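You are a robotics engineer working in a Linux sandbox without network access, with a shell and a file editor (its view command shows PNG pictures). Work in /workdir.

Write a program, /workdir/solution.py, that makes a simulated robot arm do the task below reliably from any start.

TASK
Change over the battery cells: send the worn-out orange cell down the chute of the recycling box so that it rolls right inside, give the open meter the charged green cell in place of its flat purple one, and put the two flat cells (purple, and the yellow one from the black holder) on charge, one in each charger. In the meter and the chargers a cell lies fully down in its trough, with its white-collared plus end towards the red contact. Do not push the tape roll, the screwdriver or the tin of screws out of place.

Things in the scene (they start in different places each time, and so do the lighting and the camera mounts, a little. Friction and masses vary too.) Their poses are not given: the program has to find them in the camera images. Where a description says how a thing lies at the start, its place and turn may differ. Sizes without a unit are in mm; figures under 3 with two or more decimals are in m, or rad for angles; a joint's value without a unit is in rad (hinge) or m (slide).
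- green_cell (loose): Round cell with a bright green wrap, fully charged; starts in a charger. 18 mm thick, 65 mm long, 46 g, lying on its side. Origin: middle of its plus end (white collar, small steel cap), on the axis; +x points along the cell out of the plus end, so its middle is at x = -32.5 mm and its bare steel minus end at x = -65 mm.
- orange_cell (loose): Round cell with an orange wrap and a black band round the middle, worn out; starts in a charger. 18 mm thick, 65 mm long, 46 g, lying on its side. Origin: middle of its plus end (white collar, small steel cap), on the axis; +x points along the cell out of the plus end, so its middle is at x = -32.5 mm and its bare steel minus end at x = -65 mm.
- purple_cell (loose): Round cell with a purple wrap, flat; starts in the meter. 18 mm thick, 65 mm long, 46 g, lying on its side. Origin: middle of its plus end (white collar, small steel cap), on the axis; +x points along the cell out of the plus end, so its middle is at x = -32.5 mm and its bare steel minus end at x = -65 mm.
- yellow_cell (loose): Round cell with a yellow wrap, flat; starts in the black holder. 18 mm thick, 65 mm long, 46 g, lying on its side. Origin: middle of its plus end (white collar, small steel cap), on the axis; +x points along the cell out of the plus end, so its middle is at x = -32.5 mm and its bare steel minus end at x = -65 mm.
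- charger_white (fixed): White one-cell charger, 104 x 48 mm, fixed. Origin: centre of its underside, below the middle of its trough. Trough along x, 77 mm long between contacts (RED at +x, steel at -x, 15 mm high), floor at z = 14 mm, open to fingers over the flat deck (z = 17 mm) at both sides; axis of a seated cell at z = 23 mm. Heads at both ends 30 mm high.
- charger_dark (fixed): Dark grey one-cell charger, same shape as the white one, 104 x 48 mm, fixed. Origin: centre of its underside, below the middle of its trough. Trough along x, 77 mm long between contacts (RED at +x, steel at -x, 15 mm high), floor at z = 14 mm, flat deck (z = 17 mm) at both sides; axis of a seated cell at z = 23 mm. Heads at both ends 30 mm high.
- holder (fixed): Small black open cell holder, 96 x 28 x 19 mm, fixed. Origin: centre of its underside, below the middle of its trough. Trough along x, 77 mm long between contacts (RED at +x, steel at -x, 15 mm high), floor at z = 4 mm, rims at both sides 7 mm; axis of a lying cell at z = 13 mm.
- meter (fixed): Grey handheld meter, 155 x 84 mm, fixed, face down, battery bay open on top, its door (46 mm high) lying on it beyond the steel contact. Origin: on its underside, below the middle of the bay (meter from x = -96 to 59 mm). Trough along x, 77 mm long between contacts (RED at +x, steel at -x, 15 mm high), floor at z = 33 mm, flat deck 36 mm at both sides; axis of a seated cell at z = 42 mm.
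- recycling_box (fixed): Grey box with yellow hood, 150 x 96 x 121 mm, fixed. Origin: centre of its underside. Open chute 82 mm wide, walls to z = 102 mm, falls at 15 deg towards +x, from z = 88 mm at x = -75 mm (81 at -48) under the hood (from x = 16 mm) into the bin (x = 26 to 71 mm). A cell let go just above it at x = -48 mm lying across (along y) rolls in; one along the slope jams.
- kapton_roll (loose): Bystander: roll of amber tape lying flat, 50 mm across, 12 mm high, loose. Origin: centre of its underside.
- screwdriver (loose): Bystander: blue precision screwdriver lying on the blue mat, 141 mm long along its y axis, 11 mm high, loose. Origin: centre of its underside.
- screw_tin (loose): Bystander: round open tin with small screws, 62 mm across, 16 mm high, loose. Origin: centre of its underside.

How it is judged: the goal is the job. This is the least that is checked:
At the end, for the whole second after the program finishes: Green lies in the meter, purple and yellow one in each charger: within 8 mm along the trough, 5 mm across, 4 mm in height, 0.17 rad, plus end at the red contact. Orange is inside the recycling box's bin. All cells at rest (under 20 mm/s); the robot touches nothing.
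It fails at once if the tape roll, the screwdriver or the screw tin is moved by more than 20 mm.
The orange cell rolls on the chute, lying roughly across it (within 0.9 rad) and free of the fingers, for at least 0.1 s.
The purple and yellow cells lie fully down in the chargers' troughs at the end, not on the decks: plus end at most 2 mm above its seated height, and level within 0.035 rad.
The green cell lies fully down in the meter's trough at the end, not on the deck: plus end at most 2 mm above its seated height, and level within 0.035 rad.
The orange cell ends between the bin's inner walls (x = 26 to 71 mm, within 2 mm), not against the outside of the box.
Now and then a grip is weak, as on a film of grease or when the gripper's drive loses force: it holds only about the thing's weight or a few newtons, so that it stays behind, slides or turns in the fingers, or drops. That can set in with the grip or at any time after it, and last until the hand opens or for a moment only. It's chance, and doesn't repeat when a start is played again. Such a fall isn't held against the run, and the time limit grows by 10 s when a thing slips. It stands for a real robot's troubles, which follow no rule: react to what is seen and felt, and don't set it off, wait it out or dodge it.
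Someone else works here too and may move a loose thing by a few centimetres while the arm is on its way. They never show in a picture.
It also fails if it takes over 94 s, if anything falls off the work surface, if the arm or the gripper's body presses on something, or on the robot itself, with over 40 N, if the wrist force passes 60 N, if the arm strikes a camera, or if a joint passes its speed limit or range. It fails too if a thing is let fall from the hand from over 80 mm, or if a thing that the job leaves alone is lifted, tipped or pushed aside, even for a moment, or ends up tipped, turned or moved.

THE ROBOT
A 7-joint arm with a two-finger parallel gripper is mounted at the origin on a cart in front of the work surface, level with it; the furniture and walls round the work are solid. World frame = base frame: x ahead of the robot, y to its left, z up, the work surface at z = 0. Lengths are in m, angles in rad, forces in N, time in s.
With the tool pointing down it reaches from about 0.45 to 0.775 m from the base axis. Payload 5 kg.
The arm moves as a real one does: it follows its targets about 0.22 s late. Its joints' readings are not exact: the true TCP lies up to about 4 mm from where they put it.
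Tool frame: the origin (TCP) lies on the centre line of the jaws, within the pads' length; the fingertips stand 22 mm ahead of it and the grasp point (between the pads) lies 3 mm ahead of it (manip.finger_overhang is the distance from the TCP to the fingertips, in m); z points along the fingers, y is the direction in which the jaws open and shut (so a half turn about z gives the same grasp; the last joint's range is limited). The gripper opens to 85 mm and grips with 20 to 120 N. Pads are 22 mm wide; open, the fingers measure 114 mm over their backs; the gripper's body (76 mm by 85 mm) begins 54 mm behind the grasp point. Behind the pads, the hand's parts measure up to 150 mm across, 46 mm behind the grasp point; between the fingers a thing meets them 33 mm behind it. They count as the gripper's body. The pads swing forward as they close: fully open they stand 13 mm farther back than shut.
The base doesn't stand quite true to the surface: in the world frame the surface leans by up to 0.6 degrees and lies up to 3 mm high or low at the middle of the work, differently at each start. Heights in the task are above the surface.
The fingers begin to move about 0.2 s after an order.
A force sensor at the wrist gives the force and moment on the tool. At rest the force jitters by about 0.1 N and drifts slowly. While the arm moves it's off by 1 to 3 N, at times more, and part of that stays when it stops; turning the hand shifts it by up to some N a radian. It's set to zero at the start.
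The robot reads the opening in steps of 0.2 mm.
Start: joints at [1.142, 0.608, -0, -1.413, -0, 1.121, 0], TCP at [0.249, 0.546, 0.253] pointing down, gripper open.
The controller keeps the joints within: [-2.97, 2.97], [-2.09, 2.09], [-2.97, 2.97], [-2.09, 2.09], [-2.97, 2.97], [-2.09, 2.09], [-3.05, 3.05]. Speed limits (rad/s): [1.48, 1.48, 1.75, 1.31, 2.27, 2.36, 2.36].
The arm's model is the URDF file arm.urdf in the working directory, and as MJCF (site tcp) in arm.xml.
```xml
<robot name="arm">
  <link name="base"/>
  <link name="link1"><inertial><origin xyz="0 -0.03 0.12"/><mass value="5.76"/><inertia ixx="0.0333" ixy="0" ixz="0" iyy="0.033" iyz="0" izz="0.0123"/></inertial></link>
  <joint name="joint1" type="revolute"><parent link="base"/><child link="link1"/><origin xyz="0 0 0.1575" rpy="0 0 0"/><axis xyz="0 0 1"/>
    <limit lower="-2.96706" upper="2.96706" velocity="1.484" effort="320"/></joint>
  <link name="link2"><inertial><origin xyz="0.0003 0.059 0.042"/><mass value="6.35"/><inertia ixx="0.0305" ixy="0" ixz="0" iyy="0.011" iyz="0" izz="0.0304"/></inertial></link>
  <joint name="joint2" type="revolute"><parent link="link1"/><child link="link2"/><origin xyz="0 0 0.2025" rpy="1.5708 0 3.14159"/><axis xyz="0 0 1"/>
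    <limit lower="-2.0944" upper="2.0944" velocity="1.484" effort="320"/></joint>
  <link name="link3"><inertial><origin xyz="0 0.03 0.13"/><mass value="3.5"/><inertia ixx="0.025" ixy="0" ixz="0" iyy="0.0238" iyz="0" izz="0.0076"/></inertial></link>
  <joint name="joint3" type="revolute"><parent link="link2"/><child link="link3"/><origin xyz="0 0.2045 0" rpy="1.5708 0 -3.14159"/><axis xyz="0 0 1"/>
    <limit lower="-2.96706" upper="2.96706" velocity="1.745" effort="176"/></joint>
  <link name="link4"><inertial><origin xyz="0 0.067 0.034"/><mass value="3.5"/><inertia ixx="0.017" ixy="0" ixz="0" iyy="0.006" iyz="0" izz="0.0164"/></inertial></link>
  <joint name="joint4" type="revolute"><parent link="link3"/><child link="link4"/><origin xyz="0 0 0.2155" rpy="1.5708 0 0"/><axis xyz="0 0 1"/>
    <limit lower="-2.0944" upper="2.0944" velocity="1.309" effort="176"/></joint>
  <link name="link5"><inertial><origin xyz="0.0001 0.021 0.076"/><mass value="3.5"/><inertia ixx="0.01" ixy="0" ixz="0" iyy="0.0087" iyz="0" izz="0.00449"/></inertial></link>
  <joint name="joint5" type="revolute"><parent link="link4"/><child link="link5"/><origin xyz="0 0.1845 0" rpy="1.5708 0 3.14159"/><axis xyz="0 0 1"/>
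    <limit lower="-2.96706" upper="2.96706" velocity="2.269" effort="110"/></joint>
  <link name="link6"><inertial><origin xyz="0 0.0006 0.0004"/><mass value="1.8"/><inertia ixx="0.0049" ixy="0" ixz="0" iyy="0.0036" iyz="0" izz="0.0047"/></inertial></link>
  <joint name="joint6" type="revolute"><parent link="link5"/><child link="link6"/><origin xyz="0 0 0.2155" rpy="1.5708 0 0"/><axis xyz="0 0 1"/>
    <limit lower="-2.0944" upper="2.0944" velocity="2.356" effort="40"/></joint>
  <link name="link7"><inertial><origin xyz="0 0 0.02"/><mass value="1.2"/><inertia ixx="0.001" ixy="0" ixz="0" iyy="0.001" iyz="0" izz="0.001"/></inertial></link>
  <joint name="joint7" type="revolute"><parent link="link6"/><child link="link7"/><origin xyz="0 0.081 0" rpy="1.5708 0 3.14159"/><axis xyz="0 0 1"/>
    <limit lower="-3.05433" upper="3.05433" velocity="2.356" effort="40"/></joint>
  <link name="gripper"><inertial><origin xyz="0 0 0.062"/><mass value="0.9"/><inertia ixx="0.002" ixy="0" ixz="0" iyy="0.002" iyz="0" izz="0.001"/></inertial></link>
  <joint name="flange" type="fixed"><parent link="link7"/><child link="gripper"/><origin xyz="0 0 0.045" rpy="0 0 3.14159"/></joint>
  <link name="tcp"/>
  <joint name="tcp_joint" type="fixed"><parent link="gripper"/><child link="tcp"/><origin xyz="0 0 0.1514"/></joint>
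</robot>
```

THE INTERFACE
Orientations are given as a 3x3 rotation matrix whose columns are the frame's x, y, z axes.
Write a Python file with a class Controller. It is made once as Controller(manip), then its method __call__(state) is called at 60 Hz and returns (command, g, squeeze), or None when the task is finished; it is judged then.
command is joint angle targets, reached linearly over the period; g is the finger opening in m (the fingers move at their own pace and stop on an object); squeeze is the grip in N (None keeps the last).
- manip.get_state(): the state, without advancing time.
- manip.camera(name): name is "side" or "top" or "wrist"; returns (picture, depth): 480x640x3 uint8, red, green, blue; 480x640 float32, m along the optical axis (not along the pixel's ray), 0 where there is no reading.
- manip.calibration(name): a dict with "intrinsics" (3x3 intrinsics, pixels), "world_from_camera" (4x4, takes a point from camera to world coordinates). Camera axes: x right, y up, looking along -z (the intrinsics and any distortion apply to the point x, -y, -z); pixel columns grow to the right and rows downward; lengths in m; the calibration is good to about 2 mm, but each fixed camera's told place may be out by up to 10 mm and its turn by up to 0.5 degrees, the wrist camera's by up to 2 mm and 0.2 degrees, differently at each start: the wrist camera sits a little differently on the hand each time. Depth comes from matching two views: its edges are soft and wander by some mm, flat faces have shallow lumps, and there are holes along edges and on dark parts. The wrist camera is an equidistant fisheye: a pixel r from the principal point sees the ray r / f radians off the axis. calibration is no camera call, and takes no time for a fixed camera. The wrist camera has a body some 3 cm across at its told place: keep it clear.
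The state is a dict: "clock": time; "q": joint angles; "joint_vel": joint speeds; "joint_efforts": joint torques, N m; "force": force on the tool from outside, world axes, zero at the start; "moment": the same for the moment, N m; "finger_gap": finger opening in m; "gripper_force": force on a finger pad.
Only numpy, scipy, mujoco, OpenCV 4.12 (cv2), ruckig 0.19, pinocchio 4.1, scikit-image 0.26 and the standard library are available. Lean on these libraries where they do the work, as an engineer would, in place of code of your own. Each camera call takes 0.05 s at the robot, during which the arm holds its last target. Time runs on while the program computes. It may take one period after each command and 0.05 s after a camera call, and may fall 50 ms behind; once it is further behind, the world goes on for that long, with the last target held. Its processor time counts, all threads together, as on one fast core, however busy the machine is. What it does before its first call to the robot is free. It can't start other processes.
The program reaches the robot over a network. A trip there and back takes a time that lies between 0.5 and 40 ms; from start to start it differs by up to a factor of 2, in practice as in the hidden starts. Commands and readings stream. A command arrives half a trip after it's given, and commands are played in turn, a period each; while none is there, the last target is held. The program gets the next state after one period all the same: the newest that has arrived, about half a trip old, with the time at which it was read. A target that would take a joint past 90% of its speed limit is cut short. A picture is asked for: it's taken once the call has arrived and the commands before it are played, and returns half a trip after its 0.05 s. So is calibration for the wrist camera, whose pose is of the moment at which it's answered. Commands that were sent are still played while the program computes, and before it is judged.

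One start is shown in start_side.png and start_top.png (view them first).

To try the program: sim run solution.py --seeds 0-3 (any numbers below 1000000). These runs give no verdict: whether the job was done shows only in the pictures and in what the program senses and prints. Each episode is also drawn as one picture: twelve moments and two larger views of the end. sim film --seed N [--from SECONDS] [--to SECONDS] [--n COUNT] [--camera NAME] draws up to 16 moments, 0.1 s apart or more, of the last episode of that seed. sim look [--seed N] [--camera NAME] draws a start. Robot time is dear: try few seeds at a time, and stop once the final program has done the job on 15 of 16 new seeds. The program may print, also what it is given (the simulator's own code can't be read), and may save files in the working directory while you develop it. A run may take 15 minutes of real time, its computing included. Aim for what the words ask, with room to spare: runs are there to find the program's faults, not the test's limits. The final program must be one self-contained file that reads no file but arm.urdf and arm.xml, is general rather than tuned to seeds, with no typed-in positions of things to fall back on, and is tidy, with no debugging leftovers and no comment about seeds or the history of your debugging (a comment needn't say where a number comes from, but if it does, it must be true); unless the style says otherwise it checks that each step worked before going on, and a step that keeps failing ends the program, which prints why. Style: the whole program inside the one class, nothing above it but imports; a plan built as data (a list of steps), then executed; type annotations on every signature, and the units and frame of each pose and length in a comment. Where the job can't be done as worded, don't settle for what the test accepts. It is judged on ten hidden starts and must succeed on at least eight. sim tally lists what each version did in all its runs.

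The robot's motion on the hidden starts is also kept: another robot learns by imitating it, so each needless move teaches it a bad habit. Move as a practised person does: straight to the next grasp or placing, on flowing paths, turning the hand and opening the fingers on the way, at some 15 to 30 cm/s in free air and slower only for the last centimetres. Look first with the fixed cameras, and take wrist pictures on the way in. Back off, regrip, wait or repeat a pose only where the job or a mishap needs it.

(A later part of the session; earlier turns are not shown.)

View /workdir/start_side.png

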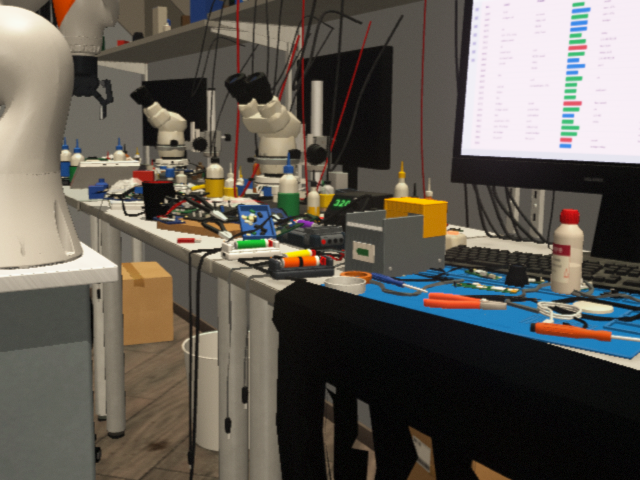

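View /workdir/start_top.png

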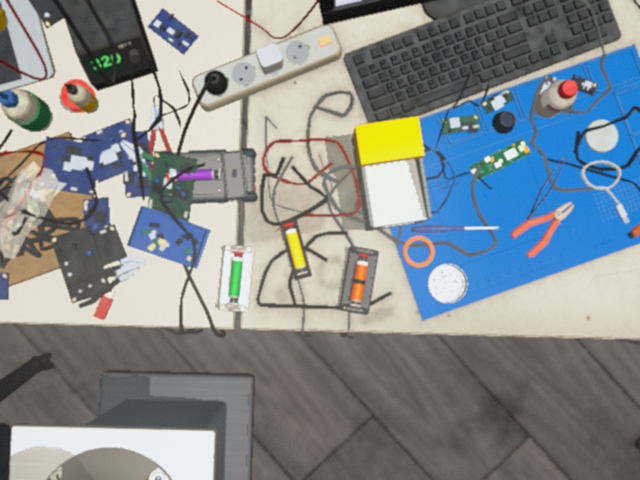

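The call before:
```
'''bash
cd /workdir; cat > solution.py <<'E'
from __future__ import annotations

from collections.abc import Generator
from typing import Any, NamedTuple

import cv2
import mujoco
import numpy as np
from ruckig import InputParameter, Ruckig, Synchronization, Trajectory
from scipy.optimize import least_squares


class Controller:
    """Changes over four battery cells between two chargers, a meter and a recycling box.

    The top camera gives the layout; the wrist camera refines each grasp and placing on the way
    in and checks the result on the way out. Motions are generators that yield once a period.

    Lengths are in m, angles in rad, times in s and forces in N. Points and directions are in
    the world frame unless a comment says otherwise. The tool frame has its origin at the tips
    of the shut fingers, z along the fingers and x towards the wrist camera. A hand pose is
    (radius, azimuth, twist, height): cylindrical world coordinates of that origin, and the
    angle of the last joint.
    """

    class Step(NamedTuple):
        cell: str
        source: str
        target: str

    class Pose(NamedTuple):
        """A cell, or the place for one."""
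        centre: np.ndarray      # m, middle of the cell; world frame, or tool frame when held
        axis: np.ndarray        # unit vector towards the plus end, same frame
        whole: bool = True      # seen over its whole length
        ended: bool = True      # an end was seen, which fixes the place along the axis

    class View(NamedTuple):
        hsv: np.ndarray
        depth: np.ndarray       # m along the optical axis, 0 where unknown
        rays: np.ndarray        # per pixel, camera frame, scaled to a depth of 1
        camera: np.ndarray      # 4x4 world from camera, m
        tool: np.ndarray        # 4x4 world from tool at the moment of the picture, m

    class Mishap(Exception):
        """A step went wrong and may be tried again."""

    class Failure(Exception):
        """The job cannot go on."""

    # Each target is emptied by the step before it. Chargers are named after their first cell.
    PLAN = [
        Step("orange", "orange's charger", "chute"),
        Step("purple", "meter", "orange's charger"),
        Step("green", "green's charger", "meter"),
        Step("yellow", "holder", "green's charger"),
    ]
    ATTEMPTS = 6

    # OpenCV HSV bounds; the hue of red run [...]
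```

```text
0 0.13 (409.4 -382.7 23.0 y-0.220 p-0.000 W-) (565.3 -433.7 42.0 y1.619 p0.000 W-) (447.2 -289.8 23.0 y-0.152 p-0.000 W-) (395.5 -189.3 13.0 y-0.223 p-0.000 W-) [ 550. -110.] -0.00 [  72.     5.9 -141.6]
1 0.18 (369.5 -376.3 23.0 y-0.038 p-0.000 W-) (546.9 -407.7 42.0 y1.551 p0.000 W-) (395.1 -170.3 23.0 y0.219 p-0.000 W-) (386.4 -281.0 13.0 y0.304 p-0.000 W-) [ 546. -216.] -0.09 [  72.1    8.  -142.4]
2 0.15 (402.9 -375.0 23.0 y-0.209 p-0.000 W-) (565.9 -127.9 42.0 y1.857 p0.000 --) (442.2 -277.4 23.0 y-0.202 p-0.000 W-) (403.2 -190.9 13.0 y-0.261 p-0.000 W-) [ 562. -421.] -0.12 [  73.     6.4 -143.7]
3 0.16 (383.2 -369.9 23.0 y-0.172 p-0.000 W-) (555.6 -435.4 42.0 y1.735 p0.000 W-) (388.3 -202.7 23.0 y0.039 p-0.000 W-) (371.0 -285.2 13.0 y-0.219 p-0.000 W-) [ 554. -229.] -0.07 [  71.3    6.6 -142. ]
4 0.16 (407.6 -186.2 23.0 y-0.174 p-0.000 W-) (547.4 -127.9 42.0 y1.485 p0.000 --) (490.5 -281.5 23.0 y-0.215 p-0.000 W-) (382.8 -340.8 13.0 y0.023 p-0.000 W-) [ 548. -416.] 0.03 [  70.9    6.6 -143.8]
5 0.16 (401.0 -291.7 23.0 y-0.229 p-0.000 W-) (582.7 -122.6 42.0 y1.608 p0.000 W-) (412.1 -185.1 23.0 y-0.107 p-0.000 W-) (399.6 -372.5 13.0 y-0.108 p-0.000 W-) [ 553. -415.] -0.16 [  70.2    5.9 -144.2]
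6 0.16 (380.2 -384.1 23.0 y-0.086 p-0.000 W-) (571.6 -136.8 42.0 y1.519 p0.000 --) (401.7 -306.2 23.0 y-0.075 p-0.000 W-) (401.8 -197.5 13.0 y0.240 p-0.000 W-) [ 551. -417.] -0.02 [  71.7    6.  -142.2]
7 0.17 (404.2 -390.1 23.0 y0.158 p-0.000 W-) (556.1 -431.0 42.0 y1.585 p0.000 W-) (503.7 -87.3 23.0 y0.430 p-0.000 --) (406.1 -300.6 13.0 y0.154 p-0.000 W-) [ 564. -217.] 0.18 [  71.6    7.2 -142.8]
8 0.16 (408.3 -142.7 23.0 y-0.157 p-0.000 W-) (552.1 -437.5 42.0 y1.600 p0.000 W-) (396.9 -319.4 23.0 y-0.028 p-0.000 W-) (378.2 -393.5 13.0 y0.143 p-0.000 W-) [ 557. -229.] -0.13 [  71.9    7.4 -142.7]
9 0.17 (397.9 -285.0 23.0 y0.198 p-0.000 W-) (578.4 -176.7 42.0 y1.675 p0.000 W-) (394.8 -375.5 23.0 y0.121 p-0.000 W-) (421.7 -189.1 13.0 y-0.312 p-0.000 W-) [ 561. -414.] 0.08 [  71.2    5.8 -141.9]
10 0.18 (385.1 -383.7 23.0 y0.168 p-0.000 W-) (573.5 -160.0 42.0 y1.712 p0.000 W-) (413.3 -191.2 23.0 y-0.179 p-0.000 W-) (416.2 -287.8 13.0 y-0.447 p-0.000 W-) [ 557. -417.] 0.14 [  72.5    7.9 -143. ]
11 0.20 (394.4 -195.3 23.0 y-0.019 p-0.000 W-) (544.9 -418.4 42.0 y1.667 p0.000 W-) (380.7 -376.6 23.0 y-0.212 p-0.000 W-) (373.2 -280.6 13.0 y-0.421 p-0.000 W-) [ 539. -238.] -0.08 [  72.9    6.  -143.5]
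12 0.19 (437.1 -258.2 23.0 y-0.056 p-0.000 W-) (560.4 -414.8 42.0 y1.537 p0.000 W-) (394.9 -364.3 23.0 y0.216 p-0.000 W-) (402.5 -176.9 13.0 y-0.153 p-0.000 W-) [479. -87.] -0.10 [  70.5    6.7 -141.3]
13 0.19 (396.6 -367.1 23.0 y0.237 p-0.000 W-) (559.4 -414.8 42.0 y1.510 p0.000 W-) (416.7 -192.0 23.0 y-0.047 p-0.000 W-) (403.4 -279.4 13.0 y0.285 p-0.000 W-) [ 565. -224.] -0.07 [  71.4    5.5 -141.6]
14 0.21 (377.2 -353.3 23.0 y0.112 p-0.000 W-) (537.8 -191.5 42.0 y1.560 p0.000 W-) (408.0 -183.5 23.0 y0.180 p-0.000 W-) (374.1 -272.0 13.0 y0.004 p-0.000 W-) [ 556. -410.] -0.06 [  71.9    6.  -141.9]
15 0.20 (399.5 -366.6 23.0 y-0.081 p-0.000 W-) (537.9 -148.4 42.0 y1.669 p0.000 W-) (405.9 -179.8 23.0 y-0.231 p-0.000 W-) (507.3 -297.4 13.0 y0.192 p-0.000 W-) [ 556. -410.] 0.16 [  71.     8.4 -141. ]
16 0.19 (375.9 -306.5 23.0 y0.186 p-0.000 W-) (546.5 -433.2 42.0 y1.736 p0.000 W-) (397.6 -199.2 23.0 y-0.084 p-0.000 W-) (375.5 -398.3 13.0 y0.195 p-0.000 W-) [ 552. -242.] -0.08 [  72.4    7.  -141.7]
17 0.18 (401.0 -190.7 23.0 y0.044 p-0.000 W-) (540.1 -408.9 42.0 y1.408 p0.000 W-) (380.0 -337.3 23.0 y-0.084 p-0.000 W-) (368.7 -262.3 13.0 y-0.060 p-0.000 W-) [ 547. -217.] -0.12 [  70.     7.  -141.2]
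18 0.17 (403.0 -378.4 23.0 y0.025 p-0.000 W-) (555.9 -147.4 42.0 y1.373 p0.000 W-) (403.7 -178.7 23.0 y-0.214 p-0.000 W-) (373.3 -288.0 13.0 y0.478 p-0.000 W-) [ 564. -409.] 0.05 [  72.3    6.2 -140.6]
19 0.17 (433.3 -96.1 23.0 y3.089 p0.000 --) (562.6 -414.4 42.0 y1.600 p0.000 W-) (397.6 -346.8 23.0 y-0.229 p-0.000 W-) (406.3 -246.2 13.0 y-0.012 p-0.000 W-) [ 562. -216.] 0.15 [  71.7    7.6 -142.4]
20 0.16 (421.0 -293.3 23.0 y0.250 p-0.000 W-) (556.1 -251.3 42.0 y1.645 p0.000 W-) (404.6 -391.0 23.0 y0.006 p-0.000 W-) (392.8 -202.1 13.0 y-0.134 p-0.000 W-) [ 551. -450.] -0.14 [  71.3    6.6 -142. ]
21 0.15 (414.7 -183.9 23.0 y0.027 p-0.000 W-) (560.3 -420.9 42.0 y1.727 p0.000 W-) (413.4 -367.7 23.0 y-0.064 p-0.000 W-) (415.0 -286.0 13.0 y0.304 p-0.000 W-) [ 567. -220.] -0.03 [  70.8    6.7 -142.4]
22 0.15 (397.8 -198.3 23.0 y0.156 p-0.000 W-) (552.3 -436.6 42.0 y1.669 p0.000 W-) (394.2 -384.6 23.0 y0.075 p-0.000 W-) (385.8 -276.1 13.0 y-0.029 p-0.000 W-) [ 569. -248.] 0.15 [  72.1    6.4 -143.6]
23 0.20 (409.3 -379.6 23.0 y0.003 p-0.000 W-) (585.5 -124.8 42.0 y1.592 p0.000 W-) (391.5 -193.3 23.0 y-0.135 p-0.000 W-) (453.5 -301.3 13.0 y-0.158 p-0.000 W-) [ 557. -433.] 0.09 [  71.7    6.4 -141.1]
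24 0.16 (407.2 -337.8 23.0 y-0.099 p-0.000 W-) (549.4 -420.2 42.0 y1.690 p0.000 W-) (386.0 -171.3 23.0 y-0.123 p-0.000 W-) (389.2 -252.6 13.0 y0.036 p-0.000 W-) [ 544. -207.] -0.16 [  69.9    8.2 -143.9]
25 0.16 (382.3 -363.1 23.0 y0.141 p-0.000 W-) (547.6 -424.4 42.0 y1.596 p0.000 W-) (409.6 -105.0 23.0 y-0.141 p-0.000 --) (369.8 -265.8 13.0 y0.054 p-0.000 W-) [ 549. -227.] -0.02 [  72.2    7.8 -142.8]
26 0.19 (392.3 -188.4 23.0 y-0.171 p-0.000 W-) (554.2 -189.4 42.0 y1.470 p0.000 W-) (367.0 -373.0 23.0 y0.092 p-0.000 W-) (414.8 -279.2 13.0 y-0.270 p-0.000 W-) [ 551. -422.] 0.14 [  73.     6.9 -142.9]
27 0.19 (450.3 -281.6 23.0 y-0.151 p-0.000 W-) (582.0 -151.1 42.0 y1.483 p0.000 W-) (387.9 -384.0 23.0 y-0.088 p-0.000 W-) (413.4 -198.6 13.0 y-0.229 p-0.000 W-) [ 566. -419.] -0.01 [  71.5    5.5 -143.3]
28 0.19 (388.0 -269.7 23.0 y0.091 p-0.000 W-) (549.0 -411.1 42.0 y1.736 p0.000 W-) (409.4 -171.4 23.0 y-0.088 p-0.000 W-) (400.1 -351.2 13.0 y0.171 p-0.000 W-) [ 546. -222.] 0.16 [  71.     7.6 -143.9]
29 0.21 (397.2 -347.1 23.0 y-0.051 p-0.000 W-) (558.8 -416.4 42.0 y1.458 p0.000 W-) (385.0 -189.7 23.0 y-0.101 p-0.000 W-) (368.1 -277.2 13.0 y0.016 p-0.000 W-) [ 557. -225.] 0.17 [  72.3    6.4 -142.2]
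30 0.16 (393.1 -378.0 23.0 y-0.231 p-0.000 W-) (514.8 -227.7 42.0 y1.535 p0.000 W-) (395.3 -101.4 23.0 y-0.170 p-0.000 --) (375.8 -295.6 13.0 y-0.091 p-0.000 W-) [ 547. -435.] -0.17 [  72.4    6.5 -143.7]
31 0.15 (415.5 -258.2 23.0 y0.170 p-0.000 W-) (553.9 -119.1 42.0 y1.751 p0.000 W-) (522.9 -323.8 23.0 y0.064 p-0.000 W-) (413.3 -184.6 13.0 y0.100 p-0.000 W-) [ 562. -422.] 0.00 [  70.5    5.3 -142. ]
orange200 (377.0 -387.7 22.0 y-0.042 p-0.007 WE) 0.018 [ 418.4 -389.1   27.4] [41.4  0.3  5.4]
orangemov (377.1 -387.6 21.3 y-0.033 p-0.006 WE) 0.014 None 
orange75 (377.4 -387.7 21.8 y-0.031 p-0.017 WE) 0.018 None 
orange45 (377.4 -387.7 21.9 y-0.028 p-0.012 WE) 0.018 [ 418.3 -388.9   27.7] [40.9 -0.   5.8]
orangedown (377.5 -387.4 21.8 y-0.050 p-0.019 WE) 0.019 [ 418.4 -388.7   27.6] [40.8  0.8  5.7]
orangegrip (10.4 0.1 -6.0 y0.016 p0.011 WE) 0.018 [ 418.3 -388.8   27.6] 
orangeup50 (10.2 0.3 -5.6 y0.008 p0.042 WE) 0.018 None 
orangeup100 (10.0 0.2 -5.6 y0.009 p0.042 WE) 0.011 None 
orangeside (9.9 0.0 -3.2 y-0.002 p0.139 WE) 0.010 [ 418.1 -388.    27.7] 
purple200 (555.9 -419.0 39.2 y1.560 p-0.007 WE) 0.009 [ 556.6 -378.    44.2] [41.  -0.3  5. ]
purplemov (555.6 -418.5 37.5 y1.576 p-0.003 WE) 0.009 None 
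purple75 (556.2 -418.4 39.1 y1.561 p-0.006 WE) 0.009 None 
purple45 (555.9 -418.2 39.2 y1.567 p-0.001 WE) 0.010 [ 556.7 -377.2   45.2] [41.  -0.7  6. ]
purpledown (555.9 -417.9 39.1 y1.564 p-0.000 WE) 0.008 [ 556.3 -376.8   45.3] [41.1 -0.1  6.2]
purplegrip (-8.8 0.2 -4.5 y-0.001 p0.006 WE) 0.008 None 
purpleup50 (-9.4 0.3 -4.5 y-0.014 p0.002 WE) 0.009 [ 555.8 -377.2   45.3] 
purpleup100 (-9.1 0.2 -4.5 y0.000 p0.001 WE) 0.009 [ 556.7 -377.5   45.1] 
purpleside (-9.1 0.1 -4.4 y-0.006 p-0.000 WE) 0.009 None 
green200 (401.4 -181.0 21.9 y0.205 p-0.013 WE) 0.008 None 
greenmov (401.2 -180.9 21.4 y0.215 p-0.006 WE) 0.008 None 
green75 (401.7 -180.6 21.9 y0.237 p-0.010 WE) 0.008 None 
green45 (401.6 -180.7 21.9 y0.255 p-0.017 WE) 0.008 [ 441.7 -171.2   27.7] [41.1 -0.9  5.8]
yellow200 (393.2 -292.4 12.0 y0.307 p-0.010 WE) 0.009 None 
yellowmov (392.9 -292.5 11.2 y0.313 p-0.013 WE) 0.008 None 
yellow75 (393.4 -291.9 11.8 y0.320 p-0.009 WE) 0.008 None 
yellow45 (393.8 -291.8 11.8 y0.322 p-0.013 WE) 0.008 [ 431.9 -278.8   17.7] [40.2  0.2  5.8]
```

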